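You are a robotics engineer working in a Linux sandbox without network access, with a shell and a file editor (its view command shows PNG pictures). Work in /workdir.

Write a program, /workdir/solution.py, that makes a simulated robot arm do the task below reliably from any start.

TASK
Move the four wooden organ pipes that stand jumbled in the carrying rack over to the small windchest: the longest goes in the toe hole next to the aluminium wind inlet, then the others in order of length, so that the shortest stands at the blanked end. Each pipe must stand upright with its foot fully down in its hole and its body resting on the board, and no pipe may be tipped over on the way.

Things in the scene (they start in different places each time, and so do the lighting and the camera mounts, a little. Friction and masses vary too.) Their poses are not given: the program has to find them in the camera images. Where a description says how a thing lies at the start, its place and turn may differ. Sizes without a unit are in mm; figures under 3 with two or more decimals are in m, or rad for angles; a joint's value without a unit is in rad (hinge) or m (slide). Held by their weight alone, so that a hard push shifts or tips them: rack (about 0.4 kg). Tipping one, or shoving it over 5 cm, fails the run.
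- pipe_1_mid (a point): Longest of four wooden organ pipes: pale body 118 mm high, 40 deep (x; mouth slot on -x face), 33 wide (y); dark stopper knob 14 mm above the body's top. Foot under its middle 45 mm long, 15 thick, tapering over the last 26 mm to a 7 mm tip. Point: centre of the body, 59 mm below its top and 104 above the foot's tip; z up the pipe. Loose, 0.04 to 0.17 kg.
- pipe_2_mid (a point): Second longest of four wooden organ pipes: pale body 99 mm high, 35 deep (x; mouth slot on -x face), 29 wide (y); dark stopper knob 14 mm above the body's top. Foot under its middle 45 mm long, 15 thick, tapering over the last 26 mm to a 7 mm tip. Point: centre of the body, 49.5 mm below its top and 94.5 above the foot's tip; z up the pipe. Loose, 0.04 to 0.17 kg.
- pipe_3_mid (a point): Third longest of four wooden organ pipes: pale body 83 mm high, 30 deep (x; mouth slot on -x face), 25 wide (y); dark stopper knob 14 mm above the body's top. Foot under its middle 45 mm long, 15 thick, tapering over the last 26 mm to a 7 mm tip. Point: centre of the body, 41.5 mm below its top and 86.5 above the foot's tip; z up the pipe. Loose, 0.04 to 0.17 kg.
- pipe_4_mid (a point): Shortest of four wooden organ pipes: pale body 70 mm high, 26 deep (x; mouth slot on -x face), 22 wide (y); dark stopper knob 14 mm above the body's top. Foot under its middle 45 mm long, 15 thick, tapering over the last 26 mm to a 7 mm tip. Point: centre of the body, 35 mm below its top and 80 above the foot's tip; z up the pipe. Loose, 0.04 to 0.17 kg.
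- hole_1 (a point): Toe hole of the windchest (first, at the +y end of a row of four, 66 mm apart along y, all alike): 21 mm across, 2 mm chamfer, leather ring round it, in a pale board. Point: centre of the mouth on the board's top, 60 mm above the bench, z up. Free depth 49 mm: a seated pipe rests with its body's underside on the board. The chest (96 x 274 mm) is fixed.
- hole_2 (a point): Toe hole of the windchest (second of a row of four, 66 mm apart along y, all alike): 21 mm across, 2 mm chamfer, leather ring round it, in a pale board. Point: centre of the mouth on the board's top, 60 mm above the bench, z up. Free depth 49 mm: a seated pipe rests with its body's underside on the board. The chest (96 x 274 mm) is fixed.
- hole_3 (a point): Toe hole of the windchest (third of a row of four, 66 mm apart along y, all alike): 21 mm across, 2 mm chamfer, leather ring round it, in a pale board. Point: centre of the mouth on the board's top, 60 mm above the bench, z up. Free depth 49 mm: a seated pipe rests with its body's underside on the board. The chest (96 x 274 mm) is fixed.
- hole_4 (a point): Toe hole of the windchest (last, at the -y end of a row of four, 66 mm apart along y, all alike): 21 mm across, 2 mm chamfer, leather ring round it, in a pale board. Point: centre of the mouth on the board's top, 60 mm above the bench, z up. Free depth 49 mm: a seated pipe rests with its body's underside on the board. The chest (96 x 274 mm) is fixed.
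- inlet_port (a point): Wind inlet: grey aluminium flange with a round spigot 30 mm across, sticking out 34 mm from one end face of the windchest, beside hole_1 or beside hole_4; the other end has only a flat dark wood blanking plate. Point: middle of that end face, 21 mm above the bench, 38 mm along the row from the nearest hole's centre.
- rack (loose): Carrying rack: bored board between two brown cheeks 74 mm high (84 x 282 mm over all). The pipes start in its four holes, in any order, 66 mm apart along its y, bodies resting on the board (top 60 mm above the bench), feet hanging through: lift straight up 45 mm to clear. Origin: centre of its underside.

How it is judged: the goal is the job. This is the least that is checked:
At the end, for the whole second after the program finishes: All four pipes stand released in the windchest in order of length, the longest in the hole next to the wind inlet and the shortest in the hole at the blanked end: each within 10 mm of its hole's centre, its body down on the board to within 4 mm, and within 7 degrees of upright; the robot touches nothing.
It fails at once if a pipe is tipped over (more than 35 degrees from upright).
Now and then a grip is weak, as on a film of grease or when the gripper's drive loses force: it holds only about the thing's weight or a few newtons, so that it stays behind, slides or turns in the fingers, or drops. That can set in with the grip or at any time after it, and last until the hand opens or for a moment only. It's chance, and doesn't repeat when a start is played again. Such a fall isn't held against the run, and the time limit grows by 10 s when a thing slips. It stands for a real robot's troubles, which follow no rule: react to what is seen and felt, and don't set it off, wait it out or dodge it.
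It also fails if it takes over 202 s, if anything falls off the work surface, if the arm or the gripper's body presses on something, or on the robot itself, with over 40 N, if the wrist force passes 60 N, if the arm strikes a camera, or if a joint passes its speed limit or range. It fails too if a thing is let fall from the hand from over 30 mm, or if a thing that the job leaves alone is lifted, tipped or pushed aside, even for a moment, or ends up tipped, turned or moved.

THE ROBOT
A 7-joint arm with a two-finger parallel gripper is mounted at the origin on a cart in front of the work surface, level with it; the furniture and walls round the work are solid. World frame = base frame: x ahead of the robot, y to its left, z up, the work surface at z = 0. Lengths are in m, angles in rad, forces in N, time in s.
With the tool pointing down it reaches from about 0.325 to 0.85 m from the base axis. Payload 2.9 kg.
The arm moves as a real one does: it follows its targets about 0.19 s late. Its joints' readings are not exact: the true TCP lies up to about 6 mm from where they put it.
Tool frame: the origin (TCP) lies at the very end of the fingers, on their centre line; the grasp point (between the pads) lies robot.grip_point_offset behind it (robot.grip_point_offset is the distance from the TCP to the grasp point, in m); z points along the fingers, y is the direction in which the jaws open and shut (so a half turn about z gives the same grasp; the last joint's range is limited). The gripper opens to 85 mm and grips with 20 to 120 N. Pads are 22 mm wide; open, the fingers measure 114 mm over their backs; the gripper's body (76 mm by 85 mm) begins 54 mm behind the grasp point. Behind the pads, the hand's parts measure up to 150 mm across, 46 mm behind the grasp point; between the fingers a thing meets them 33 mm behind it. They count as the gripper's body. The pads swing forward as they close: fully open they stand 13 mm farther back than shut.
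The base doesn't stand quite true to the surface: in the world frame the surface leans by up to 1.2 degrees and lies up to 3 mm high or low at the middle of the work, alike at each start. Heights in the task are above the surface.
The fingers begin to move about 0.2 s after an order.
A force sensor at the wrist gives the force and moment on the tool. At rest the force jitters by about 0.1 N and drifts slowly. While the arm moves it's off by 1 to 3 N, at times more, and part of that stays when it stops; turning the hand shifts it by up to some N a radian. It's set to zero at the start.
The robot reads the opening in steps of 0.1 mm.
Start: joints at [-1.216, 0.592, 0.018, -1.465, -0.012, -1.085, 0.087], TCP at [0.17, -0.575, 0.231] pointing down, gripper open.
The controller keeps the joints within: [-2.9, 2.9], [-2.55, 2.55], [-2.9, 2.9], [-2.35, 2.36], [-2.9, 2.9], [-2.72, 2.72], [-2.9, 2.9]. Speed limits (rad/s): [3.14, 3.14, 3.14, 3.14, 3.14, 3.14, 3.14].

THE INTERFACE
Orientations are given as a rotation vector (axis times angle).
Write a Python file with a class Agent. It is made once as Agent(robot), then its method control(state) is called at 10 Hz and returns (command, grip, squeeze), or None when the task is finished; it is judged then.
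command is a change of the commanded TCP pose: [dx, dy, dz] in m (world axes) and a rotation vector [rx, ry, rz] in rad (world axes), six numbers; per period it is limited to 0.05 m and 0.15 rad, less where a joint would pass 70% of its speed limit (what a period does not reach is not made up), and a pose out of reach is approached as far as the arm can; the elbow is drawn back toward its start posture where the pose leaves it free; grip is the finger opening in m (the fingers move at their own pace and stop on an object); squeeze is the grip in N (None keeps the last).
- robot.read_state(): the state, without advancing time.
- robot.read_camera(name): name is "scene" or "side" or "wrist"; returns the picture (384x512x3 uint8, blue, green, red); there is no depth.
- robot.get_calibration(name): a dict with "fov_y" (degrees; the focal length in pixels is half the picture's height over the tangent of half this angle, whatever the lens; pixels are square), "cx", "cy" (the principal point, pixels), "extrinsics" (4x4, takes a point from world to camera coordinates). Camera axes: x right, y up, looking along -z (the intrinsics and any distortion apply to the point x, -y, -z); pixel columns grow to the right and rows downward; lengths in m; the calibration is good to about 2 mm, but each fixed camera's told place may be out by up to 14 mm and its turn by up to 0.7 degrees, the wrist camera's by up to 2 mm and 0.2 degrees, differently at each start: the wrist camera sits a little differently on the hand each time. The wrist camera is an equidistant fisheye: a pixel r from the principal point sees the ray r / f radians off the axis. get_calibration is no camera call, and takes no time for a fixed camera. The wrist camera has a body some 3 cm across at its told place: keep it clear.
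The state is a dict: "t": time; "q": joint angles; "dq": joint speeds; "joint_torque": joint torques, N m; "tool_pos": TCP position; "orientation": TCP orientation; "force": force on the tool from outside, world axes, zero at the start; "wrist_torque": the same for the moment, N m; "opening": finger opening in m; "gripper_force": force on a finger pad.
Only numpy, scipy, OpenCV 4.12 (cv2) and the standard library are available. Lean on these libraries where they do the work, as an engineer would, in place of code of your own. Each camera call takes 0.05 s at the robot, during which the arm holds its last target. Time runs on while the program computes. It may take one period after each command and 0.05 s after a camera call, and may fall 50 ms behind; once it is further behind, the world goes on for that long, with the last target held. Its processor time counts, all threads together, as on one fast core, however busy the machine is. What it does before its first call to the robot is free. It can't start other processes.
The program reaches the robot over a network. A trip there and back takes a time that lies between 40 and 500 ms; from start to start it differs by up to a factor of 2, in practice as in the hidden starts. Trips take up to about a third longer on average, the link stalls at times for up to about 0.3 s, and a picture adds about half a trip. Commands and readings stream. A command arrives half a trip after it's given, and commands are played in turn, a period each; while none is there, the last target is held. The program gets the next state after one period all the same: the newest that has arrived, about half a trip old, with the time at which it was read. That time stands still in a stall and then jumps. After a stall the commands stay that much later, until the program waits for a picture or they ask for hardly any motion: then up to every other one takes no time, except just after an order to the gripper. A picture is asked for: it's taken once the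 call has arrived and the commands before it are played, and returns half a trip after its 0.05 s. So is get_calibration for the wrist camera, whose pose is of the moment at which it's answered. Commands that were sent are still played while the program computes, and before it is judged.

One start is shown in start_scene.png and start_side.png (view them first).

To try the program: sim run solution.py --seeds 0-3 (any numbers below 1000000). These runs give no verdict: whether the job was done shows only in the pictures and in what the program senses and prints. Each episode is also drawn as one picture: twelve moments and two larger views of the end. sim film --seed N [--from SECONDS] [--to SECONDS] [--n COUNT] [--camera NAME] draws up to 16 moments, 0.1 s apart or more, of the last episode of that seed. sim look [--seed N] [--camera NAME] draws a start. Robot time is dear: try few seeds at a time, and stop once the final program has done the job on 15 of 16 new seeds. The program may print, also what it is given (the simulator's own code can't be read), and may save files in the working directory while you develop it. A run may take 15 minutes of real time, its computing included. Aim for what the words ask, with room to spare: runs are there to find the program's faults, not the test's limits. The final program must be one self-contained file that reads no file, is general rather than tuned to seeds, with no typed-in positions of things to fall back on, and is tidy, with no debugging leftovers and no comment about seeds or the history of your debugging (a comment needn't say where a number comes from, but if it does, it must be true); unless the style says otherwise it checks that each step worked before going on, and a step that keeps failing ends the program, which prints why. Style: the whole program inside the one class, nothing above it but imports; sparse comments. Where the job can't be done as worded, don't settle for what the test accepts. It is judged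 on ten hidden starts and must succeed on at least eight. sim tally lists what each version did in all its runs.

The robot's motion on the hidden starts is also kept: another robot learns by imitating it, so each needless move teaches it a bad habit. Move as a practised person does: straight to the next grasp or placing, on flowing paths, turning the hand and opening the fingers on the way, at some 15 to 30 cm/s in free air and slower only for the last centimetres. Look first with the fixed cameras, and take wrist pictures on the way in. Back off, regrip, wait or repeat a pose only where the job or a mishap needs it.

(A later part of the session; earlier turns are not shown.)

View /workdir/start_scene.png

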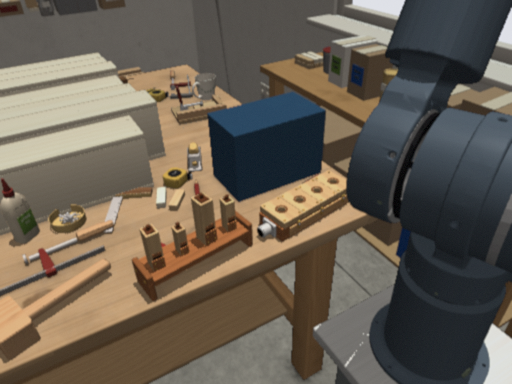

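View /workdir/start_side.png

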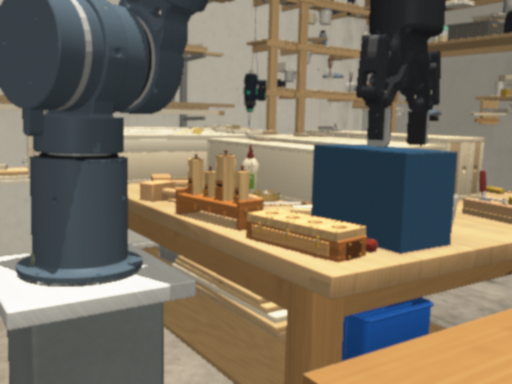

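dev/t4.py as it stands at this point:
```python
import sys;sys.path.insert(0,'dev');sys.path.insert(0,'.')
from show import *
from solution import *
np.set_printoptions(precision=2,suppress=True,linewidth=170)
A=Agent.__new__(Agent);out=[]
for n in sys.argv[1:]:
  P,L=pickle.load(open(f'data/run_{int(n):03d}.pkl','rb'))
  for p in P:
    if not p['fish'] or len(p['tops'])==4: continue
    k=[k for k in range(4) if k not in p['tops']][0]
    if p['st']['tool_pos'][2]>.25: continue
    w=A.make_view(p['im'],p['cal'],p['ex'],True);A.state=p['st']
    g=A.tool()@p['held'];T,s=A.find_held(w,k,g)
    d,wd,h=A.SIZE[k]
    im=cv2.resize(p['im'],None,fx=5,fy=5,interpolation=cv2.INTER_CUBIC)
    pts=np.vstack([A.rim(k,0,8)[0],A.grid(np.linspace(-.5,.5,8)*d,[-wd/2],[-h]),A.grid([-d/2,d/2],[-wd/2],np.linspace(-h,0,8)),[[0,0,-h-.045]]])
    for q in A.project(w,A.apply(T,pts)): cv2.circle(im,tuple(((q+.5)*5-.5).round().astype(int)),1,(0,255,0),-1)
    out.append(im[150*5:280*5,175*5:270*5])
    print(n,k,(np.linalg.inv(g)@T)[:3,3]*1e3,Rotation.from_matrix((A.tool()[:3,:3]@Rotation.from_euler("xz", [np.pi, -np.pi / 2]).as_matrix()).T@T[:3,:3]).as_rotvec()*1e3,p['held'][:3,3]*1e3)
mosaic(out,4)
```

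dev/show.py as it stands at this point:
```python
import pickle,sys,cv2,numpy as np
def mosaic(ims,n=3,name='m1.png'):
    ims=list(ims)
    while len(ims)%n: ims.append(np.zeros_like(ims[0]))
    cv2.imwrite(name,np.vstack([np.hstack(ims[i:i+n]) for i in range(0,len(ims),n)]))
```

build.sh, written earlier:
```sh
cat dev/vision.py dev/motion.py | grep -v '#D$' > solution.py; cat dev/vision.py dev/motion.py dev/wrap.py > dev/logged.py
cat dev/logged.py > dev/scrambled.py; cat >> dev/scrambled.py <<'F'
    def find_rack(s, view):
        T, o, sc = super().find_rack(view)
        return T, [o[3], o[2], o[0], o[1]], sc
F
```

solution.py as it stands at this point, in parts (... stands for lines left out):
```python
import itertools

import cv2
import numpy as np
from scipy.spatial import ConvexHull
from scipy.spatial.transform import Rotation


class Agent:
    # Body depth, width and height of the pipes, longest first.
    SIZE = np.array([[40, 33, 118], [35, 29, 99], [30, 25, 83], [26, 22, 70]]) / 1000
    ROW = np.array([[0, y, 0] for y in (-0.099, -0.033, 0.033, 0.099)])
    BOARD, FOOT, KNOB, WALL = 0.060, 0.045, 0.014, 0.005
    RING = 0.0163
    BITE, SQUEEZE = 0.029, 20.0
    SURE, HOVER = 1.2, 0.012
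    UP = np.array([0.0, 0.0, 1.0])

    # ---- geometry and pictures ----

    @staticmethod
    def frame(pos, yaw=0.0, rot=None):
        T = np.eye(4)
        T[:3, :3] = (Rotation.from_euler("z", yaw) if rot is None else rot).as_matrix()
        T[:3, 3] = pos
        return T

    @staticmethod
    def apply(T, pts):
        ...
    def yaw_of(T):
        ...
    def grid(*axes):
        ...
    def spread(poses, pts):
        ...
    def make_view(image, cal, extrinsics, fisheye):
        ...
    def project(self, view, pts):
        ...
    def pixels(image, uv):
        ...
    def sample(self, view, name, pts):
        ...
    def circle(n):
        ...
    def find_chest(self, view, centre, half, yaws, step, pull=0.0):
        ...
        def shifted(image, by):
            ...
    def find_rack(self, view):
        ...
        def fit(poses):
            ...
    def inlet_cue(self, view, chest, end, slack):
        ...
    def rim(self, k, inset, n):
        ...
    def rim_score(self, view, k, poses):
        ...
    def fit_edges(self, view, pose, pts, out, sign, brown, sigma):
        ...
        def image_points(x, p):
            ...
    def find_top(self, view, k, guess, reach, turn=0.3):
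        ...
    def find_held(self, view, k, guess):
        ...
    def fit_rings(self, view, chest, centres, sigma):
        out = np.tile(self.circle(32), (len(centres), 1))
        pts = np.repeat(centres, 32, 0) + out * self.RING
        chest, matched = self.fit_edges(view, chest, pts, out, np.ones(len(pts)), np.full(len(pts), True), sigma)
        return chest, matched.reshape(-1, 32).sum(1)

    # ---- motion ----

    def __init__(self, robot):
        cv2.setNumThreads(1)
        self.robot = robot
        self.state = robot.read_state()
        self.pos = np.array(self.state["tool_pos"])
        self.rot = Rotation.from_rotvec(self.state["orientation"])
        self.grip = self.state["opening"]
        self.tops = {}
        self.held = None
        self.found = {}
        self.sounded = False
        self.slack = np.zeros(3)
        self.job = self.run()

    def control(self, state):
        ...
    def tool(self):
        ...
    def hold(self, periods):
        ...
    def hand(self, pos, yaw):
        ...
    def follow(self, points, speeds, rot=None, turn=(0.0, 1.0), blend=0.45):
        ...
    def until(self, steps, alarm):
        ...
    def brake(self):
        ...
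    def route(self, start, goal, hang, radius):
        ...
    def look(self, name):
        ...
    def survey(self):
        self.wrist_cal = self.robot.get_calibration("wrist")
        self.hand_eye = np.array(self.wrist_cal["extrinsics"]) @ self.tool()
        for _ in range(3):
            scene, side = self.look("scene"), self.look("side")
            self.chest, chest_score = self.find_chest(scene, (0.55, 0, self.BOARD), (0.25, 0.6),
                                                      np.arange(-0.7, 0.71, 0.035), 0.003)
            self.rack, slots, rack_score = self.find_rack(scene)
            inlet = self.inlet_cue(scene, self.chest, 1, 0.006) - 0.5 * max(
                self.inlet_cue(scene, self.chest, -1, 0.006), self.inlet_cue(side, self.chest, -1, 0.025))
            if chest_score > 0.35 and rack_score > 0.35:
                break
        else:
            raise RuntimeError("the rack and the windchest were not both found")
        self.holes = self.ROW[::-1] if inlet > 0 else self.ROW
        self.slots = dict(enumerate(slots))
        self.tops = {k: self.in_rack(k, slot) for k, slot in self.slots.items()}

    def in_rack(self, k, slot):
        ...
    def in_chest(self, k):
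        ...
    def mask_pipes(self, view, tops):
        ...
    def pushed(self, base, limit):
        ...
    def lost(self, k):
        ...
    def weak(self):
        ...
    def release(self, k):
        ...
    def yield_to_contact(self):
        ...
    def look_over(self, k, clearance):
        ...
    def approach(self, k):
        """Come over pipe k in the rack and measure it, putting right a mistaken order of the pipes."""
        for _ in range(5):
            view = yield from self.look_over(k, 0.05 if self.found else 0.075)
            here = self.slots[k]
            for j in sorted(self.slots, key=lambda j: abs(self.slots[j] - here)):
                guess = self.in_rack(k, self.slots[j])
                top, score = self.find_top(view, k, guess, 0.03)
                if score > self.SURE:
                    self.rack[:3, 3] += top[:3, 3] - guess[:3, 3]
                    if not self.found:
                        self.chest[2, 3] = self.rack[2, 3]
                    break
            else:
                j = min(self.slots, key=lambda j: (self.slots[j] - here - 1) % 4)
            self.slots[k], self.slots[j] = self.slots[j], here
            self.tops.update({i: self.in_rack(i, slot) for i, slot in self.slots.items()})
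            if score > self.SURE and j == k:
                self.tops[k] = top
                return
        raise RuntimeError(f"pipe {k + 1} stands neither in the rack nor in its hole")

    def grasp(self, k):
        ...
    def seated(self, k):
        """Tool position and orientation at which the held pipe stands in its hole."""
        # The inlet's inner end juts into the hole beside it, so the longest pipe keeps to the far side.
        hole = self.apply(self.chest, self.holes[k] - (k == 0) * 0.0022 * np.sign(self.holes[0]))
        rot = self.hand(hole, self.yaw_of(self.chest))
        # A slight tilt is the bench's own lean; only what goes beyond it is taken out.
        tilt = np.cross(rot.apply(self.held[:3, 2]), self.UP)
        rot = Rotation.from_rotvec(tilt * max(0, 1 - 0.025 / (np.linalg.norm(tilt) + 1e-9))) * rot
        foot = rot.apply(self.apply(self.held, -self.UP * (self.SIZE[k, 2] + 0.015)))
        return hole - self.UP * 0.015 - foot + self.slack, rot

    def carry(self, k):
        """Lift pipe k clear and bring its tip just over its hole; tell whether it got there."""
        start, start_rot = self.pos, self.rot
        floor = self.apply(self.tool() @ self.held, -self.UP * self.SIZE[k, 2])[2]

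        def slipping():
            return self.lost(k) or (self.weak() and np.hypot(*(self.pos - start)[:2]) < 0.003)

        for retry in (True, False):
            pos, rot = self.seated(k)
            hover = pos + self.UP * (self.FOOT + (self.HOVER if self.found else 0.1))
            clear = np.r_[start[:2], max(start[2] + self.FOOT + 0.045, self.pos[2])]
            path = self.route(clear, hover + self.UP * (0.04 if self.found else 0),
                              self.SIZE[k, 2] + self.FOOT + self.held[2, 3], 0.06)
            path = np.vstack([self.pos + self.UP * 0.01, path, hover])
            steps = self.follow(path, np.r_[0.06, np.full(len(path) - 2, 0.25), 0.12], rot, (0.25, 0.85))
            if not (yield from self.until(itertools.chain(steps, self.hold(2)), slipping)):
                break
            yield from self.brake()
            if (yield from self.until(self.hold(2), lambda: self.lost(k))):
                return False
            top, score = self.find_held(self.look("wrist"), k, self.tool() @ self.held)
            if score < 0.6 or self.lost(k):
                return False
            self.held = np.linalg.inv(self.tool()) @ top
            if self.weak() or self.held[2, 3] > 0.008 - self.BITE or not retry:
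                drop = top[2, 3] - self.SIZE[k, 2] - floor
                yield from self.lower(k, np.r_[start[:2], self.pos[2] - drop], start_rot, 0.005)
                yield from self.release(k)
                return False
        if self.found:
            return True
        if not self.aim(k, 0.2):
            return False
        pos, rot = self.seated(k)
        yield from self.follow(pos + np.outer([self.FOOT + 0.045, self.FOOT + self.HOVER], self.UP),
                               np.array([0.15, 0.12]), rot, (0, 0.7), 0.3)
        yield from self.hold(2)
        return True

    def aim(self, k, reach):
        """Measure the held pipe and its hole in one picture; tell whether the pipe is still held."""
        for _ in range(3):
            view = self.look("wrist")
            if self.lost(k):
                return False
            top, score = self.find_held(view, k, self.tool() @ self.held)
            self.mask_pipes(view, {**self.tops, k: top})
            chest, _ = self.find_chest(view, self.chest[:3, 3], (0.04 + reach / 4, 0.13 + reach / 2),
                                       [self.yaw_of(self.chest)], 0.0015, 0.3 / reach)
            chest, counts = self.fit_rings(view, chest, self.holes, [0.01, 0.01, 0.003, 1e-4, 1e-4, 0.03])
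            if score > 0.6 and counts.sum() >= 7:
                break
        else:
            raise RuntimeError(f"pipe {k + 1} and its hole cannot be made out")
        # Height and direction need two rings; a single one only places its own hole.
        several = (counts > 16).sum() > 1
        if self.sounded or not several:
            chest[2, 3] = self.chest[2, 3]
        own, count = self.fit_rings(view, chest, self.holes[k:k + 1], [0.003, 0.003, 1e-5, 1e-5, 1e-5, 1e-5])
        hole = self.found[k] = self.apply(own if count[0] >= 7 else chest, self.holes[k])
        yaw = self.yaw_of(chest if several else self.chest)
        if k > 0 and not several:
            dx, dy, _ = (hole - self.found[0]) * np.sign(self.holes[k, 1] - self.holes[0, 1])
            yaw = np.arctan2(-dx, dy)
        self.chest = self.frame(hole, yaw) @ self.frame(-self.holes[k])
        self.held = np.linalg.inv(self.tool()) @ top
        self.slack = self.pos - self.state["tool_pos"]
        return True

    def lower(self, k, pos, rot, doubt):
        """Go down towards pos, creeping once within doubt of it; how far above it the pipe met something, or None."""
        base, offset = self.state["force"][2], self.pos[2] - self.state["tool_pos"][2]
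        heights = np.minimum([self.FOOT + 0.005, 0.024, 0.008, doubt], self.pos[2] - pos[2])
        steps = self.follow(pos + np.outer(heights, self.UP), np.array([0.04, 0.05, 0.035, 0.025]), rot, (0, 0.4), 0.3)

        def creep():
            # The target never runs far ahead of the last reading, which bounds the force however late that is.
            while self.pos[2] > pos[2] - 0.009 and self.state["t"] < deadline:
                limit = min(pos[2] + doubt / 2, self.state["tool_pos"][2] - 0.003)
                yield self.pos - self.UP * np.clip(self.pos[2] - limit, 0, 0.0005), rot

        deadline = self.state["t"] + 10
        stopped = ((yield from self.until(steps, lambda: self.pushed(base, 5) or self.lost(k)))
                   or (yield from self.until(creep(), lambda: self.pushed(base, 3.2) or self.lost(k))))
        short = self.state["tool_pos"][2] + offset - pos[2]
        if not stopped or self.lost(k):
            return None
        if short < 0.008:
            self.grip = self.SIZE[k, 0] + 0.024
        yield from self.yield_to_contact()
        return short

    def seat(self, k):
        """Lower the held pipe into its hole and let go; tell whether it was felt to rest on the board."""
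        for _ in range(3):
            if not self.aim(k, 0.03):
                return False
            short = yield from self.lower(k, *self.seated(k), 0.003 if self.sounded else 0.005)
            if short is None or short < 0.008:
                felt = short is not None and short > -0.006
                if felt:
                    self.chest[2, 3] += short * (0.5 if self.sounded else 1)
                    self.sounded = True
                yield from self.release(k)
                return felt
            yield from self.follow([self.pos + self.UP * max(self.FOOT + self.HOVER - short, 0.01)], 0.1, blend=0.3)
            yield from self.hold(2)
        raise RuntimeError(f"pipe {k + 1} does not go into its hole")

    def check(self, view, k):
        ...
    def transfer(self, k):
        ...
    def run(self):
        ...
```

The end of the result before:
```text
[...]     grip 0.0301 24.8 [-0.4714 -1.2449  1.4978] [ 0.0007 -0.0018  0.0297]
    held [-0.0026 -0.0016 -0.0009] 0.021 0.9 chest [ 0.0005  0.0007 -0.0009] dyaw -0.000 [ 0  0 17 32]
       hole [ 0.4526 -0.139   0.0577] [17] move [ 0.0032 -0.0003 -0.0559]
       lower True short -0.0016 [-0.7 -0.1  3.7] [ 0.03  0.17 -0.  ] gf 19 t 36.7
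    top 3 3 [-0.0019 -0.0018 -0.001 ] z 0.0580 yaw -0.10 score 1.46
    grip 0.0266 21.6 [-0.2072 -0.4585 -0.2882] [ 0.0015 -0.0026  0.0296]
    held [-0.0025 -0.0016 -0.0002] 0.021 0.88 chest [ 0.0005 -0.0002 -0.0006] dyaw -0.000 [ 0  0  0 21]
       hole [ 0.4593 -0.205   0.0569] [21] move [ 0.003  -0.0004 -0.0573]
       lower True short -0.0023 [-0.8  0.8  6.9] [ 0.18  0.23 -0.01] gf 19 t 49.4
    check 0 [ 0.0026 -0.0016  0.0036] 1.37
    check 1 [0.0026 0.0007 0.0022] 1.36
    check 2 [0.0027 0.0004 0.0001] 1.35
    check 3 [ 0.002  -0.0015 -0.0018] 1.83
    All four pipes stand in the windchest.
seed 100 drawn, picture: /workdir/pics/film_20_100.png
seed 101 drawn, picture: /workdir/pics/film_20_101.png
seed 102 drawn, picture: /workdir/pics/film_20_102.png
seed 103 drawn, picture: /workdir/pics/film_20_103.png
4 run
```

```bash
cd /workdir; cat > dev/t7.py <<'E'
import sys,pickle,numpy as np
np.set_printoptions(precision=1,suppress=True,linewidth=200)
print('height above seat:',np.array([24,21,18,15,12,9,6,3,1.5]))
for n in sys.argv[1:]:
  P,L=pickle.load(open(f'data/run_{int(n):03d}.pkl','rb'))
  T=np.array([s['t'] for s,_,_ in L]);X=np.array([s['tool_pos'] for s,_,_ in L]);Q=np.array([s['wrist_torque'] for s,_,_ in L]);F=np.array([s['force'] for s,_,_ in L]);G=np.array([g for _,_,g in L])
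  for p in P:
    if not p['fish'] or 0 in p['tops'] or p['st']['tool_pos'][2]>.25: continue
    i=np.argmax(T>p['st']['t']-1e-6);j=i+np.argmax(G[i:]>0);h=(X[i:j,2]-X[j,2])*1e3
    print(n,np.interp([24,21,18,15,12,9,6,3,1.5],h[::-1],((Q[i:j,0]-Q[i,0])/.3)[::-1]),'peak',np.linalg.norm(F,axis=1).max().round(),T[np.linalg.norm(F,axis=1).argmax()])
E
python3 dev/t7.py 1 3 4 5 6 7 8 9 10 11 12 13 14 15;  python3 dev/t4.py 11 12 13 14 15 >/dev/null; python3 - <<'E'
import pickle,cv2,numpy as np,sys
sys.path.insert(0,'/workdir/dev');from show import *
o=[]
for n in (11,15,13,14):
    P,L=pickle.load(open(f'/workdir/data/run_{n:03d}.pkl','rb'))
    o+=[cv2.resize(P[i]['im'][125:205,200:270],None,fx=6,fy=6,interpolation=cv2.INTER_CUBIC) for i in (3,4)]
mosaic(o,4,'/workdir/m1.png')
E
```

View /workdir/m1.png

```text
height above seat: [24.  21.  18.  15.  12.   9.   6.   3.   1.5]
5 [0.  0.4 0.9 1.6 2.3 2.9 3.1 3.4 3.1] peak 30.0 43.4917
6 [0.  0.  0.  0.1 0.4 0.8 1.5 2.3 2.5] peak 24.0 15.475
7 [-0.  -0.1 -0.3 -0.8 -1.3 -2.  -2.2 -2.8 -2.6] peak 33.0 49.9417
8 [-0.  -0.1 -0.6 -1.3 -1.8 -2.  -2.  -1.1 -1.6] peak 29.0 49.975
9 [ 0.   0.  -0.3 -0.8 -1.4 -1.9 -2.2 -1.1 -1. ] peak 37.0 61.0417
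10 [-0.   0.   0.  -0.  -0.2 -0.4 -0.9 -2.3 -2.8] peak 27.0 46.1417
11 [ 0.   0.   0.   0.   0.   0.  -0.  -0.3 -0.5] peak 22.0 40.8833
12 [-1.2 -1.  -0.7 -0.2  0.   0.   0.   0.2  0.6] peak 29.0 39.9083
13 [-0.  -0.  -0.  -0.  -0.  -0.  -0.   0.2  0.7] peak 35.0 14.95
14 [-0.  -0.  -0.  -0.  -0.  -0.  -0.1 -0.   0.3] peak 23.0 37.5917
15 [-0.  -0.1 -0.5 -1.4 -2.5 -3.3 -3.3 -3.1 -2.9] peak 32.0 15.0833
```

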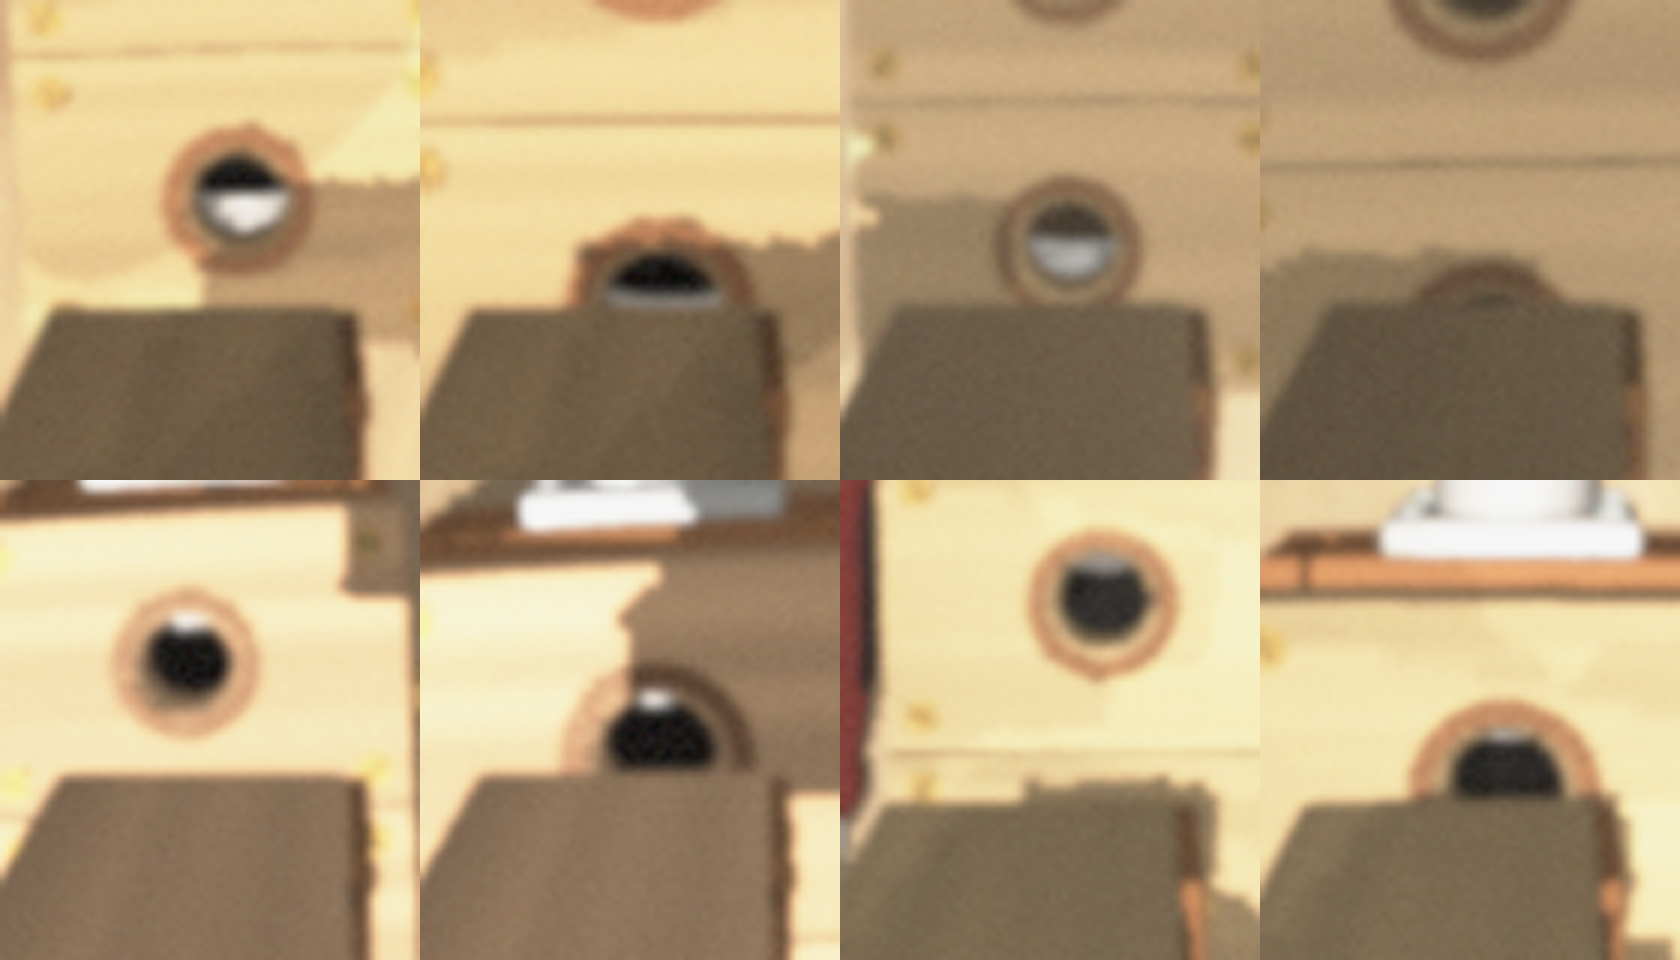

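```bash
cd /workdir; python3 - <<'E'
s=open('dev/motion.py').read()
def rep(a,b):
    global s
    assert a in s,a
    s=s.replace(a,b)
rep('(k == 0) * 0.0022','(k == 0) * 0.003')
rep("hover = pos + self.UP * (self.FOOT + (self.HOVER if self.found else 0.1))","hover = pos + self.UP * (self.FOOT + (self.HOVER[k] if self.found else 0.1))")
rep("np.outer([self.FOOT + 0.045, self.FOOT + self.HOVER], self.UP)","np.outer([self.FOOT + 0.05, self.FOOT + self.HOVER[k]], self.UP)")
rep("self.FOOT + self.HOVER - short","self.FOOT + self.HOVER[k] - short")
rep("itertools.chain(steps, self.hold(2)), slipping","itertools.chain(steps, self.hold(2 if self.found else 3)), slipping")
rep("top, score = self.find_top(view, k, guess, 0.03)","top, score = self.find_top(view, k, guess, 0.03 if self.found else 0.04)")
rep("rack_score > 0.35","rack_score > 0.25")
rep("chest, counts = self.fit_rings(view, chest, self.holes, [","in_sight = self.holes[self.holes[:, 1] < self.holes[k, 1] + 0.07]\n            chest, counts = self.fit_rings(view, chest, in_sight, [")
rep("own if count[0] >= 7 else chest","own if count[0] >= (14 if several else 7) else chest")
rep("np.array([0.04, 0.05, 0.035, 0.025])","np.array([0.05, 0.05, 0.035, 0.025])")
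a=s.index('    def __init__'); b=s.index('    def tool(')
head=s[a:b]; s=s[:a]+s[b:]
open('dev/motion.py','w').write(s)
s=open('dev/vision.py').read()
a=s.index('class Agent'); b=s.index('    # ---- geometry')
s=s[:a]+'''class Agent:
    """Moves four organ pipes from their rack to the windchest, longest first."""

    # Body depth, width and height of the pipes, longest first.
    SIZE = np.array([[40, 33, 118], [35, 29, 99], [30, 25, 83], [26, 22, 70]]) / 1000
    ROW = np.array([[0, y, 0] for y in (-0.099, -0.033, 0.033, 0.099)])
    BOARD, FOOT, KNOB = 0.060, 0.045, 0.014
    WALL, RING = 0.005, 0.0163  # rim round a stopper, outer radius of a leather ring
    BITE = 0.029  # how far the fingertips reach down a pipe
    HOVER = (0.025, 0.014, 0.012, 0.012)  # tip over the board for the aiming picture
    SQUEEZE = 20.0
    SURE = 1.2  # least score of a pipe's top that tells it from a shorter pipe's
    UP = np.array([0.0, 0.0, 1.0])

'''+head+s[b:]
rep('''        self.tops = {}
        self.held = None
        self.found = {}
        self.sounded = False
        self.slack = np.zeros(3)
''','''        self.step = np.zeros(3)
        self.slack = np.zeros(3)  # target less reading, at rest
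        self.slots = {}  # rack slot of each pipe not yet moved
        self.tops = {}  # pose of the top of each standing pipe
        self.held = None  # pose of the held pipe's top in the tool frame
        self.found = {}  # holes measured with the wrist camera
        self.sounded = False  # whether the chest's height has been felt
''')
open('dev/vision.py','w').write(s)
E
sh dev/build.sh; cat solution.py; awk 'length>120' solution.py; python3 -m pyflakes solution.py
```

```text
import itertools

import cv2
import numpy as np
from scipy.spatial import ConvexHull
from scipy.spatial.transform import Rotation


class Agent:
    """Moves four organ pipes from their rack to the windchest, longest first."""

    # Body depth, width and height of the pipes, longest first.
    SIZE = np.array([[40, 33, 118], [35, 29, 99], [30, 25, 83], [26, 22, 70]]) / 1000
    ROW = np.array([[0, y, 0] for y in (-0.099, -0.033, 0.033, 0.099)])
    BOARD, FOOT, KNOB = 0.060, 0.045, 0.014
    WALL, RING = 0.005, 0.0163  # rim round a stopper, outer radius of a leather ring
    BITE = 0.029  # how far the fingertips reach down a pipe
    HOVER = (0.025, 0.014, 0.012, 0.012)  # tip over the board for the aiming picture
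    SQUEEZE = 20.0
    SURE = 1.2  # least score of a pipe's top that tells it from a shorter pipe's
    UP = np.array([0.0, 0.0, 1.0])

    def __init__(self, robot):
        cv2.setNumThreads(1)
        self.robot = robot
        self.state = robot.read_state()
        self.pos = np.array(self.state["tool_pos"])
        self.rot = Rotation.from_rotvec(self.state["orientation"])
        self.grip = self.state["opening"]
        self.step = np.zeros(3)
        self.slack = np.zeros(3)  # target less reading, at rest
        self.slots = {}  # rack slot of each pipe not yet moved
        self.tops = {}  # pose of the top of each standing pipe
        self.held = None  # pose of the held pipe's top in the tool frame
        self.found = {}  # holes measured with the wrist camera
        self.sounded = False  # whether the chest's height has been felt
        self.job = self.run()

    def control(self, state):
        self.state = state
        try:
            pos, rot = next(self.job)
        except StopIteration:
            return None
        except RuntimeError as error:
            print("Stopped:", error)
            return None
        command = np.r_[pos - self.pos, (rot * self.rot.inv()).as_rotvec()]
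        self.pos, self.rot, self.step = pos, rot, command[:3]
        return command, self.grip, self.SQUEEZE

    # ---- geometry and pictures ----

    @staticmethod
    def frame(pos, yaw=0.0, rot=None):
        T = np.eye(4)
        T[:3, :3] = (Rotation.from_euler("z", yaw) if rot is None else rot).as_matrix()
        T[:3, 3] = pos
        return T

    @staticmethod
    def apply(T, pts):
        return np.asarray(pts) @ T[:3, :3].T + T[:3, 3]

    @staticmethod
    def yaw_of(T):
        return np.arctan2(T[1, 0], T[0, 0])

    @staticmethod
    def grid(*axes):
        return np.stack(np.meshgrid(*axes, indexing="ij"), -1).reshape(-1, len(axes))

    @staticmethod
    def spread(poses, pts):
        """Model points under each of many (x, y, z, yaw) poses."""
        c, s = np.cos(poses[:, 3:]), np.sin(poses[:, 3:])
        x, y, z = np.asarray(pts).T
        return np.stack([c * x - s * y, s * x + c * y, 0 * c + z], -1) + poses[:, None, :3]

    @staticmethod
    def make_view(image, cal, extrinsics, fisheye):
        b, g, r = cv2.split(cv2.GaussianBlur(image.astype(np.float32), (0, 0), 0.6) + 4)
        # "pale" tells pale wood from brown wood and leather, in light and shadow alike.
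        return dict(T=extrinsics, fisheye=fisheye, centre=np.array([cal["cx"], cal["cy"]]),
                    f=image.shape[0] / 2 / np.tan(np.radians(cal["fov_y"]) / 2),
                    pale=np.log(g / r), blue=np.log(b / r), light=np.log(g), green=g, seen=np.ones_like(g))

    def project(self, view, pts):
        pts = np.asarray(pts)
        x, y, z = cv2.transform(pts.reshape(-1, 1, 3), view["T"][:3])[:, 0].T
        r = np.sqrt(x * x + y * y) + 1e-9
        scale = view["f"] * (np.arctan2(r, -z) / r if view["fisheye"] else -1 / z)
        uv = np.stack([view["centre"][0] + scale * x, view["centre"][1] - scale * y], -1)
        return uv.reshape(pts.shape[:-1] + (2,))

    @staticmethod
    def pixels(image, uv):
        flat = uv.reshape(-1, 2).astype(np.float32)
        padded = np.vstack([flat, np.zeros((-len(flat) % 256, 2), np.float32)]).reshape(-1, 256, 2)
        out = cv2.remap(image, padded, None, cv2.INTER_LINEAR, borderMode=cv2.BORDER_REPLICATE)
        return out.ravel()[:len(flat)].reshape(uv.shape[:-1])

    def sample(self, view, name, pts):
        return self.pixels(view[name], self.project(view, pts))

    @staticmethod
    def circle(n):
        a = np.arange(n) * 2 * np.pi / n
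        return np.c_[np.cos(a), np.sin(a), 0 * a]

    # ---- first look, with the fixed cameras ----

    def find_chest(self, view, centre, half, yaws, step, pull=0.0):
        """Best row of four ringed holes on the board's plane: (pose, score)."""
        xs, ys = (np.arange(c - h, c + h, step) for c, h in zip(centre, half))
        uv = self.project(view, self.grid(xs, ys, [centre[2]])).reshape(len(xs), len(ys), 2)
        pale, light, blue = (self.pixels(view[name], uv) for name in ("pale", "light", "blue"))

        def shifted(image, by):
            M = np.array([[1, 0, -by[1] / step], [0, 1, -by[0] / step]])
            return cv2.warpAffine(image, M, image.shape[1::-1], borderMode=cv2.BORDER_REPLICATE)

        grey = ((blue > -0.15) & (light < 4.8)).astype(np.uint8)
        grey = cv2.dilate(cv2.erode(grey, np.ones((int(0.027 / step),) * 2)), np.ones((int(0.033 / step),) * 2))
        seen = (grey == 0) & (self.pixels(view["seen"], uv) > 0.99) & (np.abs(uv - view["centre"]) < view["centre"]).all(-1)
        cue = np.dstack([np.minimum(pale, 0) / 0.07, light / 0.2, seen]).astype(np.float32)
        count, total, square = 1e-3, 0, 0
        for d in self.circle(12):
            board, leather = shifted(cue, d * 0.021), shifted(cue, d * (self.RING - 0.002))
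            side = np.clip(board - leather, -1, 1) @ np.float32([0.5, 0.5, 0])
            weight = board[..., 2] * leather[..., 2]
            count, total, square = count + weight, total + weight * side, square + weight * side ** 2
        # A ring must stand out evenly all round; its hidden parts get a neutral score.
        ring = (total - np.sqrt(np.maximum(square * count - total ** 2, 0)) + 0.25 * (12 - count)) / 12
        if not view["fisheye"]:
            ring = cv2.dilate(ring, cv2.getStructuringElement(cv2.MORPH_CROSS, (3, 3)))
        cost = pull * np.hypot(xs[:, None] - centre[0], ys - centre[1])
        best = (-np.inf,)
        for yaw, scale in itertools.product(yaws, (0.975, 1, 1.025)):
            scores = sum(shifted(ring, p) for p in self.apply(self.frame(0, yaw), self.ROW * scale)) / 4 - cost
            best = max(best, (scores.max(), scores.argmax(), yaw))
        i, j = np.unravel_index(best[1], ring.shape)
        return self.frame([xs[i], ys[j], centre[2]], best[2]), best[0]

    def find_rack(self, view):
        """Rack pose at its board, the slot of each pipe, and a score."""
        along = np.linspace(-0.115, 0.115, 8)
        brown = np.vstack([self.grid([-0.036], along, [0]), self.grid([-0.042], along, [-0.009]),
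                           self.grid([-0.036, 0, 0.036], [0.141], [-0.052, -0.02, 0.008]),
                           self.grid([-0.04], [-0.134], [-0.052, -0.03, -0.015, 0.005])])
        clear = np.vstack([self.grid([-0.042], along[1:-1], [-0.02, -0.032]), self.grid([0.054], along, [0]),
                           self.grid([-0.03, 0, 0.03], [0.148], [-0.06]),
                           self.grid([-0.048], [-0.146], [-0.045, -0.02, 0.005])])
        spots = self.grid(np.arange(0.3, 0.8, 0.008), np.arange(-0.6, 0.6, 0.008), [self.BOARD])
        bench = np.median(self.sample(view, "pale", spots)[self.sample(view, "blue", spots) < -0.4])
        view["brown"] = np.clip((bench - 0.06 - view["pale"]) / 0.12, 0, 1)

        def fit(poses):
            return np.concatenate([self.sample(view, "brown", self.spread(part, brown)).mean(1)
                                   - self.sample(view, "brown", self.spread(part, clear)).mean(1)
                                   for part in np.array_split(poses, len(poses) // 300 + 1)])

        spots = spots[self.sample(view, "brown", spots + [-0.036, 0, 0]) > 0.4]
        yaws = np.arange(-0.7, 0.71, 0.05)
        poses = np.c_[np.repeat(spots, len(yaws), 0), np.tile(yaws, len(spots))]
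        if not len(poses):
            return None, None, 0
        near = np.arange(-0.012, 0.0121, 0.002)
        poses = poses[fit(poses).argmax()] + self.grid(near, near, [0], np.arange(-0.075, 0.076, 0.025))
        tops = np.zeros((4, 4, len(poses)))
        for k, (depth, width, height) in enumerate(self.SIZE):
            x, y = depth / 2 - 0.002, width / 2 - 0.002
            pts = np.array([[0, 0, 0.001], [-x, y, 0], [-x, -y, 0], [x, y, 0], [-x, 0, -0.008], [0, y, -0.008]])
            for slot, place in enumerate(self.ROW):
                uv = self.project(view, self.spread(poses, pts + place + [0, 0, height]))
                pale, light = self.pixels(view["pale"], uv), self.pixels(view["light"], uv)
                cue = np.minimum((pale[:, 1:] - pale[:, :1]) / 0.15 + 0.3, (light[:, 1:] - light[:, :1]) / 0.4 + 0.2)
                wood = np.clip(np.minimum(bench + 0.1 - pale[:, 0], pale[:, 0] - bench + 0.55) / 0.08, 0, 1)
                tops[k, slot] = np.clip(cue, 0, 1).mean(1) * wood
        orders = np.array(list(itertools.permutations(range(4))))
        scores = (tops[np.arange(4), orders].mean(1) + fit(poses)) / 2
        order, best = np.unravel_index(scores.argmax(), scores.shape)
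        return self.frame(poses[best, :3], poses[best, 3]), list(orders[order]), scores.max()

    def inlet_cue(self, view, chest, end, slack):
        """Share of a spigot, at the given end of the chest, that shows as bare metal."""
        spigot = self.grid([-0.008, 0, 0.008], end * np.array([0.146, 0.155, 0.164]), [-0.046, -0.039, -0.032])
        near = np.linspace(-slack, slack, 7)
        uv = self.project(view, self.apply(chest, spigot) + self.grid(near, near, near / 2)[:, None])
        metal = (np.abs(self.pixels(view["blue"], uv) + 0.03) < 0.24) & (self.pixels(view["light"], uv) > 4.2)
        return metal.mean(1).max()

    # ---- close looks, with the wrist camera ----

    def rim(self, k, inset, n):
        """Points round the top of pipe k, set in from its outline, and their outward normals."""
        x, y = self.SIZE[k, :2] / 2 - inset
        u = np.linspace(-0.75, 0.75, n)
        pts = np.vstack([self.grid([-x, x], u * (y + inset - self.WALL), [0]),
                         self.grid(u * (x + inset - self.WALL), [-y, y], [0])])
        out = np.vstack([self.grid([-1, 1], 0 * u, [0]), self.grid(0 * u, [-1, 1], [0])])
        return pts, out

    def rim_score(self, view, k, poses):
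        pts = np.vstack([self.rim(k, self.WALL + side, 4)[0] for side in (-0.0015, 0.0015)])
        scores = []
        for part in np.array_split(poses, len(poses) // 500 + 1):
            uv = self.project(view, self.spread(part, pts)).reshape(len(part), 2, -1, 2)
            pale, light = self.pixels(view["pale"], uv), self.pixels(view["light"], uv)
            cue = np.minimum((pale[:, 0] - pale[:, 1]) / 0.08, (light[:, 0] - light[:, 1]) / 0.3)
            scores.append(np.clip(cue, 0, 1).mean(1))
        return np.concatenate(scores)

    def fit_edges(self, view, pose, pts, out, sign, brown, sigma):
        """Move pose until the model's level edges lie on the picture's: (pose, which were matched).

        sign is +1 where the picture gets brighter along out, -1 where darker, 0 where either; brown
        marks edges whose darker side must be browner; sigma is the prior spread of the pose.
        """
        def image_points(x, p):
            return self.project(view, self.apply(pose @ self.frame(x[:3], rot=Rotation.from_rotvec(x[3:])), p))

        x, sigma = np.zeros(6), np.array(sigma)
        along = np.cross([0, 0, 1], out)
        for reach in (3.0, 2.0):
            uv = image_points(x, pts)
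            normal = (image_points(x, pts + along * 1e-3) - uv)[:, ::-1] * [1, -1]
            normal *= np.sign((normal * (image_points(x, pts + out * 1e-3) - uv)).sum(1))[:, None]
            normal /= np.linalg.norm(normal, axis=1)[:, None]
            steps = np.arange(-reach - 1, reach + 1.01, 0.25)
            line = uv[:, None] + steps[:, None] * normal[:, None]
            pale, green = self.pixels(view["pale"], line), self.pixels(view["green"], line)
            pale = np.pad(pale, ((0, 0), (4, 4)), "edge")
            hue, slope = pale[:, 16:] - pale[:, :-16], green[:, 8:] - green[:, :-8]
            slope = np.where(sign[:, None] == 0, np.abs(slope), slope * sign[:, None])
            slope *= ~brown[:, None] | (hue * sign[:, None] > 0.02)
            peak = slope.max(1)
            top = np.maximum(slope - 0.7 * peak[:, None], 0)
            offset = top @ steps[4:-4] / (top.sum(1) + 1e-9)
            good = (peak > 0.08 * green.mean(1)) & (np.abs(offset) < reach - 0.3)
            good &= self.pixels(view["seen"], uv) > 0.99
            target = uv + offset[:, None] * normal
            gap = lambda x: ((image_points(x, pts) - target) * normal).sum(1)
            J = np.array([(gap(x + e * 1e-5) - gap(x)) / 1e-5 for e in np.eye(6)]).T
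            for scale in (2.0, 1.0, 0.6, 0.5):
                r = gap(x)
                w = good / (1 + (r / scale) ** 2)
                x = x - np.linalg.solve(J.T @ (J * w[:, None]) + np.diag(sigma ** -2.0),
                                        J.T @ (w * r) + x / sigma ** 2)
        matched = good & (np.abs(gap(x)) < 0.8)
        return pose @ self.frame(x[:3], rot=Rotation.from_rotvec(x[3:])), matched

    def find_top(self, view, k, guess, reach, turn=0.3):
        """Pose of the top of standing pipe k near a guess, and a score."""
        near = np.arange(-reach, reach + 1e-4, 0.002)
        poses = np.r_[guess[:3, 3], self.yaw_of(guess)] + self.grid(near, near, [0], np.arange(-turn, turn + 0.01, 0.15))
        best = poses[self.rim_score(view, k, poses).argmax()]
        near = np.arange(-0.0016, 0.0017, 0.0008)
        poses = best + self.grid(near, near, [0], np.arange(-0.12, 0.13, 0.04))
        scores = self.rim_score(view, k, poses)
        best = poses[scores.argmax()]
        (inner, out), (outer, _) = self.rim(k, self.WALL, 8), self.rim(k, 0, 8)
        top, matched = self.fit_edges(view, self.frame(best[:3], best[3]), np.r_[inner, outer], np.r_[out, out],
                                      np.repeat([1, -1], 32), np.full(64, True), [0.01, 0.01, 0.005, 1e-4, 1e-4, 0.2])
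        return top, scores.max() + matched.mean()

    def find_held(self, view, k, guess):
        """Pose of the top of the pipe in the fingers, which may have slid or swung, and a score."""
        depth, width, height = self.SIZE[k]
        shifts = self.grid(np.arange(-0.003, 0.0031, 0.001), np.arange(-0.008, 0.0081, 0.001), np.arange(-0.03, 0.007, 0.002))
        poses = np.c_[self.apply(guess, shifts), np.full(len(shifts), self.yaw_of(guess))]
        scores = self.rim_score(view, k, poses)
        best = (scores - 8 * np.linalg.norm(shifts, axis=1)).argmax()
< truncated lines 274-372 >
....read_state()
        if name != "wrist":
            cal = self.robot.get_calibration(name)
            return self.make_view(image, cal, np.array(cal["extrinsics"]), False)
        return self.make_view(image, self.wrist_cal, self.hand_eye @ np.linalg.inv(self.tool()), True)

    def survey(self):
        self.wrist_cal = self.robot.get_calibration("wrist")
        self.hand_eye = np.array(self.wrist_cal["extrinsics"]) @ self.tool()
        for _ in range(3):
            scene, side = self.look("scene"), self.look("side")
            self.chest, chest_score = self.find_chest(scene, (0.55, 0, self.BOARD), (0.25, 0.6),
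                                                      np.arange(-0.7, 0.71, 0.035), 0.003)
            self.rack, slots, rack_score = self.find_rack(scene)
            inlet = self.inlet_cue(scene, self.chest, 1, 0.006) - 0.5 * max(
                self.inlet_cue(scene, self.chest, -1, 0.006), self.inlet_cue(side, self.chest, -1, 0.025))
            if chest_score > 0.35 and rack_score > 0.25:
                break
        else:
            raise RuntimeError("the rack and the windchest were not both found")
        self.holes = self.ROW[::-1] if inlet > 0 else self.ROW
        self.slots = dict(enumerate(slots))
        self.tops = {k: self.in_rack(k, slot) for k, slot in self.slots.items()}

    def in_rack(self, k, slot):
        return self.rack @ self.frame(self.ROW[slot] + [0, 0, self.SIZE[k, 2]])

    def in_chest(self, k):
        return self.chest @ self.frame(self.holes[k] + [0, 0, self.SIZE[k, 2]])

    def mask_pipes(self, view, tops):
        for k, top in tops.items():
            x, y, h = self.SIZE[k] * [0.5, 0.5, 1] + 0.001
            corners = np.vstack([self.grid([-x, x], [-y, y], [0, -h / 2, -h]), [[0, 0, self.KNOB]]])
            outline = cv2.convexHull(self.project(view, self.apply(top, corners)).round().astype(np.int32))
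            cv2.fillConvexPoly(view["seen"], outline, 0)

    def pushed(self, base, limit):
        return self.state["force"][2] - base > limit

    def lost(self, k):
        return self.state["opening"] < self.SIZE[k, 0] - 0.005

    def weak(self):
        return self.state["gripper_force"] < 0.4 * self.SQUEEZE

    def release(self, k):
        self.grip = self.SIZE[k, 0] + 0.024
        if not (yield from self.until(self.hold(30), lambda: self.state["opening"] > self.SIZE[k, 0] + 0.005)):
            raise RuntimeError("the fingers do not open")

    def yield_to_contact(self):
        """Take back the targets that ran ahead of a blocked hand."""
        height = self.state["tool_pos"][2] + 0.0003
        while height > self.pos[2] + 1e-6:
            yield self.pos + self.UP * min(height - self.pos[2], 0.03), self.rot

    def look_over(self, k, clearance):
        hover = self.tops[k][:3, 3] + self.UP * clearance
        yield from self.follow(self.route(self.pos, hover, 0, 0.09), 0.28,
                               self.hand(hover, self.yaw_of(self.tops[k])), (0.15, 0.95))
        yield from self.hold(3)
        return self.look("wrist")

    def approach(self, k):
        """Come over pipe k in the rack and measure it, putting right a mistaken order of the pipes."""
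        for _ in range(5):
            view = yield from self.look_over(k, 0.05 if self.found else 0.075)
            here = self.slots[k]
            for j in sorted(self.slots, key=lambda j: abs(self.slots[j] - here)):
                guess = self.in_rack(k, self.slots[j])
                top, score = self.find_top(view, k, guess, 0.03 if self.found else 0.04)
                if score > self.SURE:
                    self.rack[:3, 3] += top[:3, 3] - guess[:3, 3]
                    if not self.found:
                        self.chest[2, 3] = self.rack[2, 3]
                    break
            else:
                j = min(self.slots, key=lambda j: (self.slots[j] - here - 1) % 4)
            self.slots[k], self.slots[j] = self.slots[j], here
            self.tops.update({i: self.in_rack(i, slot) for i, slot in self.slots.items()})
            if score > self.SURE and j == k:
                self.tops[k] = top
                return
        raise RuntimeError(f"pipe {k + 1} stands neither in the rack nor in its hole")

    def grasp(self, k):
        """Take pipe k by the top of its body, jaws across the row; tell whether it is held."""
        top, base = self.tops[k], self.state["force"][2]
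        goal = top[:3, 3] - self.UP * self.BITE + self.pos - self.state["tool_pos"]
        descent = self.follow(goal + np.outer([self.BITE + 0.025, 0.01, 0], self.UP), np.array([0.15, 0.15, 0.06]),
                              self.hand(goal, self.yaw_of(top)), (0, 0.6), 0.3)
        if (yield from self.until(descent, lambda: self.pushed(base, 10))):
            yield from self.yield_to_contact()
            return False
        self.grip = 0.0
        # Easing up offsets the pads' forward swing as they close.
        closing = ((goal + self.UP * np.clip(0.0005 * (i - 1), 0, 0.001), self.rot) for i in range(25))
        yield from self.until(closing, lambda: not self.weak() or self.lost(k))
        if self.weak() or self.lost(k) or self.state["opening"] > self.SIZE[k, 0] + 0.006:
            yield from self.release(k)
            return False
        self.held = np.linalg.inv(self.tool()) @ self.tops.pop(k)
        self.held[:3, :3] = Rotation.from_euler("xz", [np.pi, -np.pi / 2]).as_matrix()
        self.held[1, 3] = 0
        return True

    def seated(self, k):
        """Tool position and orientation at which the held pipe stands in its hole."""
        # The inlet's inner end juts into the hole beside it, so the longest pipe keeps to the far side.
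        hole = self.apply(self.chest, self.holes[k] - (k == 0) * 0.003 * np.sign(self.holes[0]))
        rot = self.hand(hole, self.yaw_of(self.chest))
        # A slight tilt is the bench's own lean; only what goes beyond it is taken out.
        tilt = np.cross(rot.apply(self.held[:3, 2]), self.UP)
        rot = Rotation.from_rotvec(tilt * max(0, 1 - 0.025 / (np.linalg.norm(tilt) + 1e-9))) * rot
        foot = rot.apply(self.apply(self.held, -self.UP * (self.SIZE[k, 2] + 0.015)))
        return hole - self.UP * 0.015 - foot + self.slack, rot

    def carry(self, k):
        """Lift pipe k clear and bring its tip just over its hole; tell whether it got there."""
        start, start_rot = self.pos, self.rot
        floor = self.apply(self.tool() @ self.held, -self.UP * self.SIZE[k, 2])[2]

        def slipping():
            return self.lost(k) or (self.weak() and np.hypot(*(self.pos - start)[:2]) < 0.003)

        for retry in (True, False):
            pos, rot = self.seated(k)
            hover = pos + self.UP * (self.FOOT + (self.HOVER[k] if self.found else 0.1))
            clear = np.r_[start[:2], max(start[2] + self.FOOT + 0.045, self.pos[2])]
            path = self.route(clear, hover + self.UP * (0.04 if self.found else 0),
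                              self.SIZE[k, 2] + self.FOOT + self.held[2, 3], 0.06)
            path = np.vstack([self.pos + self.UP * 0.01, path, hover])
            steps = self.follow(path, np.r_[0.06, np.full(len(path) - 2, 0.25), 0.12], rot, (0.25, 0.85))
            if not (yield from self.until(itertools.chain(steps, self.hold(2 if self.found else 3)), slipping)):
                break
            yield from self.brake()
            if (yield from self.until(self.hold(2), lambda: self.lost(k))):
                return False
            top, score = self.find_held(self.look("wrist"), k, self.tool() @ self.held)
            if score < 0.6 or self.lost(k):
                return False
            self.held = np.linalg.inv(self.tool()) @ top
            if self.weak() or self.held[2, 3] > 0.008 - self.BITE or not retry:
                drop = top[2, 3] - self.SIZE[k, 2] - floor
                yield from self.lower(k, np.r_[start[:2], self.pos[2] - drop], start_rot, 0.005)
                yield from self.release(k)
                return False
        if self.found:
            return True
        if not self.aim(k, 0.2):
            return False
        pos, rot = self.seated(k)
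        yield from self.follow(pos + np.outer([self.FOOT + 0.05, self.FOOT + self.HOVER[k]], self.UP),
                               np.array([0.15, 0.12]), rot, (0, 0.7), 0.3)
        yield from self.hold(2)
        return True

    def aim(self, k, reach):
        """Measure the held pipe and its hole in one picture; tell whether the pipe is still held."""
        for _ in range(3):
            view = self.look("wrist")
            if self.lost(k):
                return False
            top, score = self.find_held(view, k, self.tool() @ self.held)
            self.mask_pipes(view, {**self.tops, k: top})
            chest, _ = self.find_chest(view, self.chest[:3, 3], (0.04 + reach / 4, 0.13 + reach / 2),
                                       [self.yaw_of(self.chest)], 0.0015, 0.3 / reach)
            in_sight = self.holes[self.holes[:, 1] < self.holes[k, 1] + 0.07]
            chest, counts = self.fit_rings(view, chest, in_sight, [0.01, 0.01, 0.003, 1e-4, 1e-4, 0.03])
            if score > 0.6 and counts.sum() >= 7:
                break
        else:
            raise RuntimeError(f"pipe {k + 1} and its hole cannot be made out")
        # Height and direction need two rings; a single one only places its own hole.
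        several = (counts > 16).sum() > 1
        if self.sounded or not several:
            chest[2, 3] = self.chest[2, 3]
        own, count = self.fit_rings(view, chest, self.holes[k:k + 1], [0.003, 0.003, 1e-5, 1e-5, 1e-5, 1e-5])
        hole = self.found[k] = self.apply(own if count[0] >= (14 if several else 7) else chest, self.holes[k])
        yaw = self.yaw_of(chest if several else self.chest)
        if k > 0 and not several:
            dx, dy, _ = (hole - self.found[0]) * np.sign(self.holes[k, 1] - self.holes[0, 1])
            yaw = np.arctan2(-dx, dy)
        self.chest = self.frame(hole, yaw) @ self.frame(-self.holes[k])
        self.held = np.linalg.inv(self.tool()) @ top
        self.slack = self.pos - self.state["tool_pos"]
        return True

    def lower(self, k, pos, rot, doubt):
        """Go down towards pos, creeping once within doubt of it; how far above it the pipe met something, or None."""
        base, offset = self.state["force"][2], self.pos[2] - self.state["tool_pos"][2]
        heights = np.minimum([self.FOOT + 0.005, 0.024, 0.008, doubt], self.pos[2] - pos[2])
        steps = self.follow(pos + np.outer(heights, self.UP), np.array([0.05, 0.05, 0.035, 0.025]), rot, (0, 0.4), 0.3)

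        def creep():
            # The target never runs far ahead of the last reading, which bounds the force however late that is.
            while self.pos[2] > pos[2] - 0.009 and self.state["t"] < deadline:
                limit = min(pos[2] + doubt / 2, self.state["tool_pos"][2] - 0.003)
                yield self.pos - self.UP * np.clip(self.pos[2] - limit, 0, 0.0005), rot

        deadline = self.state["t"] + 10
        stopped = ((yield from self.until(steps, lambda: self.pushed(base, 5) or self.lost(k)))
                   or (yield from self.until(creep(), lambda: self.pushed(base, 3.2) or self.lost(k))))
        short = self.state["tool_pos"][2] + offset - pos[2]
        if not stopped or self.lost(k):
            return None
        if short < 0.008:
            self.grip = self.SIZE[k, 0] + 0.024
        yield from self.yield_to_contact()
        return short

    def seat(self, k):
        """Lower the held pipe into its hole and let go; tell whether it was felt to rest on the board."""
        for _ in range(3):
            if not self.aim(k, 0.03):
                return False
            short = yield from self.lower(k, *self.seated(k), 0.003 if self.sounded else 0.005)
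            if short is None or short < 0.008:
                felt = short is not None and short > -0.006
                if felt:
                    self.chest[2, 3] += short * (0.5 if self.sounded else 1)
                    self.sounded = True
                yield from self.release(k)
                return felt
            yield from self.follow([self.pos + self.UP * max(self.FOOT + self.HOVER[k] - short, 0.01)], 0.1, blend=0.3)
            yield from self.hold(2)
        raise RuntimeError(f"pipe {k + 1} does not go into its hole")

    def check(self, view, k):
        """Pose of pipe k's top if it shows near its hole, and whether it is down in that hole."""
        top, score = self.find_top(view, k, self.in_chest(k), 0.02)
        error = top[:3, 3] - self.in_chest(k)[:3, 3]
        if score < 1.0:
            return None, False
        return top, np.hypot(*error[:2]) < 0.008 and error[2] < 0.006

    def transfer(self, k):
        """Bring pipe k to its hole, from the rack or from wherever a slip has left it standing."""
        for _ in range(6):
            self.grip = np.clip(self.grip, self.SIZE[k, 0] + 0.024, self.SIZE[k, 0] + 0.03)
            if k in self.slots:
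                yield from self.approach(k)
            else:
                top, down = self.check((yield from self.look_over(k, 0.06)), k)
                if down:
                    return
                if top is None:
                    raise RuntimeError(f"pipe {k + 1} has fallen beside its hole")
                self.tops[k] = top
            if not (yield from self.grasp(k)):
                continue
            done = (yield from self.carry(k)) and (yield from self.seat(k))
            if k not in self.slots or np.hypot(*(self.pos - self.in_chest(k)[:3, 3])[:2]) < 0.04:
                self.slots.pop(k, None)
            self.tops[k] = self.in_rack(k, self.slots[k]) if k in self.slots else self.in_chest(k)
            if done:
                return
            print(f"Pipe {k + 1} slipped or was not felt to seat; looking for it.")
        raise RuntimeError(f"pipe {k + 1} could not be brought to its hole")

    def run(self):
        self.survey()
        doubtful = range(4)
        for _ in range(2):
            for k in doubtful:
                yield from self.transfer(k)
            yield from self.follow(self.route(self.pos, self.apply(self.chest, [0, 0.05, 0.24]), 0, 0.09), 0.25)
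            yield from self.hold(2)
            view = self.look("wrist")
            doubtful = [k for k in range(4) if not self.check(view, k)[1]]
            if not doubtful:
                print("All four pipes stand in the windchest.")
                return
        raise RuntimeError(f"pipes {[k + 1 for k in doubtful]} are not seen to stand in their holes")
        seen = (grey == 0) & (self.pixels(view["seen"], uv) > 0.99) & (np.abs(uv - view["centre"]) < view["centre"]).all(-1)
        poses = np.r_[guess[:3, 3], self.yaw_of(guess)] + self.grid(near, near, [0], np.arange(-turn, turn + 0.01, 0.15))
        shifts = self.grid(np.arange(-0.003, 0.0031, 0.001), np.arange(-0.008, 0.0081, 0.001), np.arange(-0.03, 0.007, 0.002))
```

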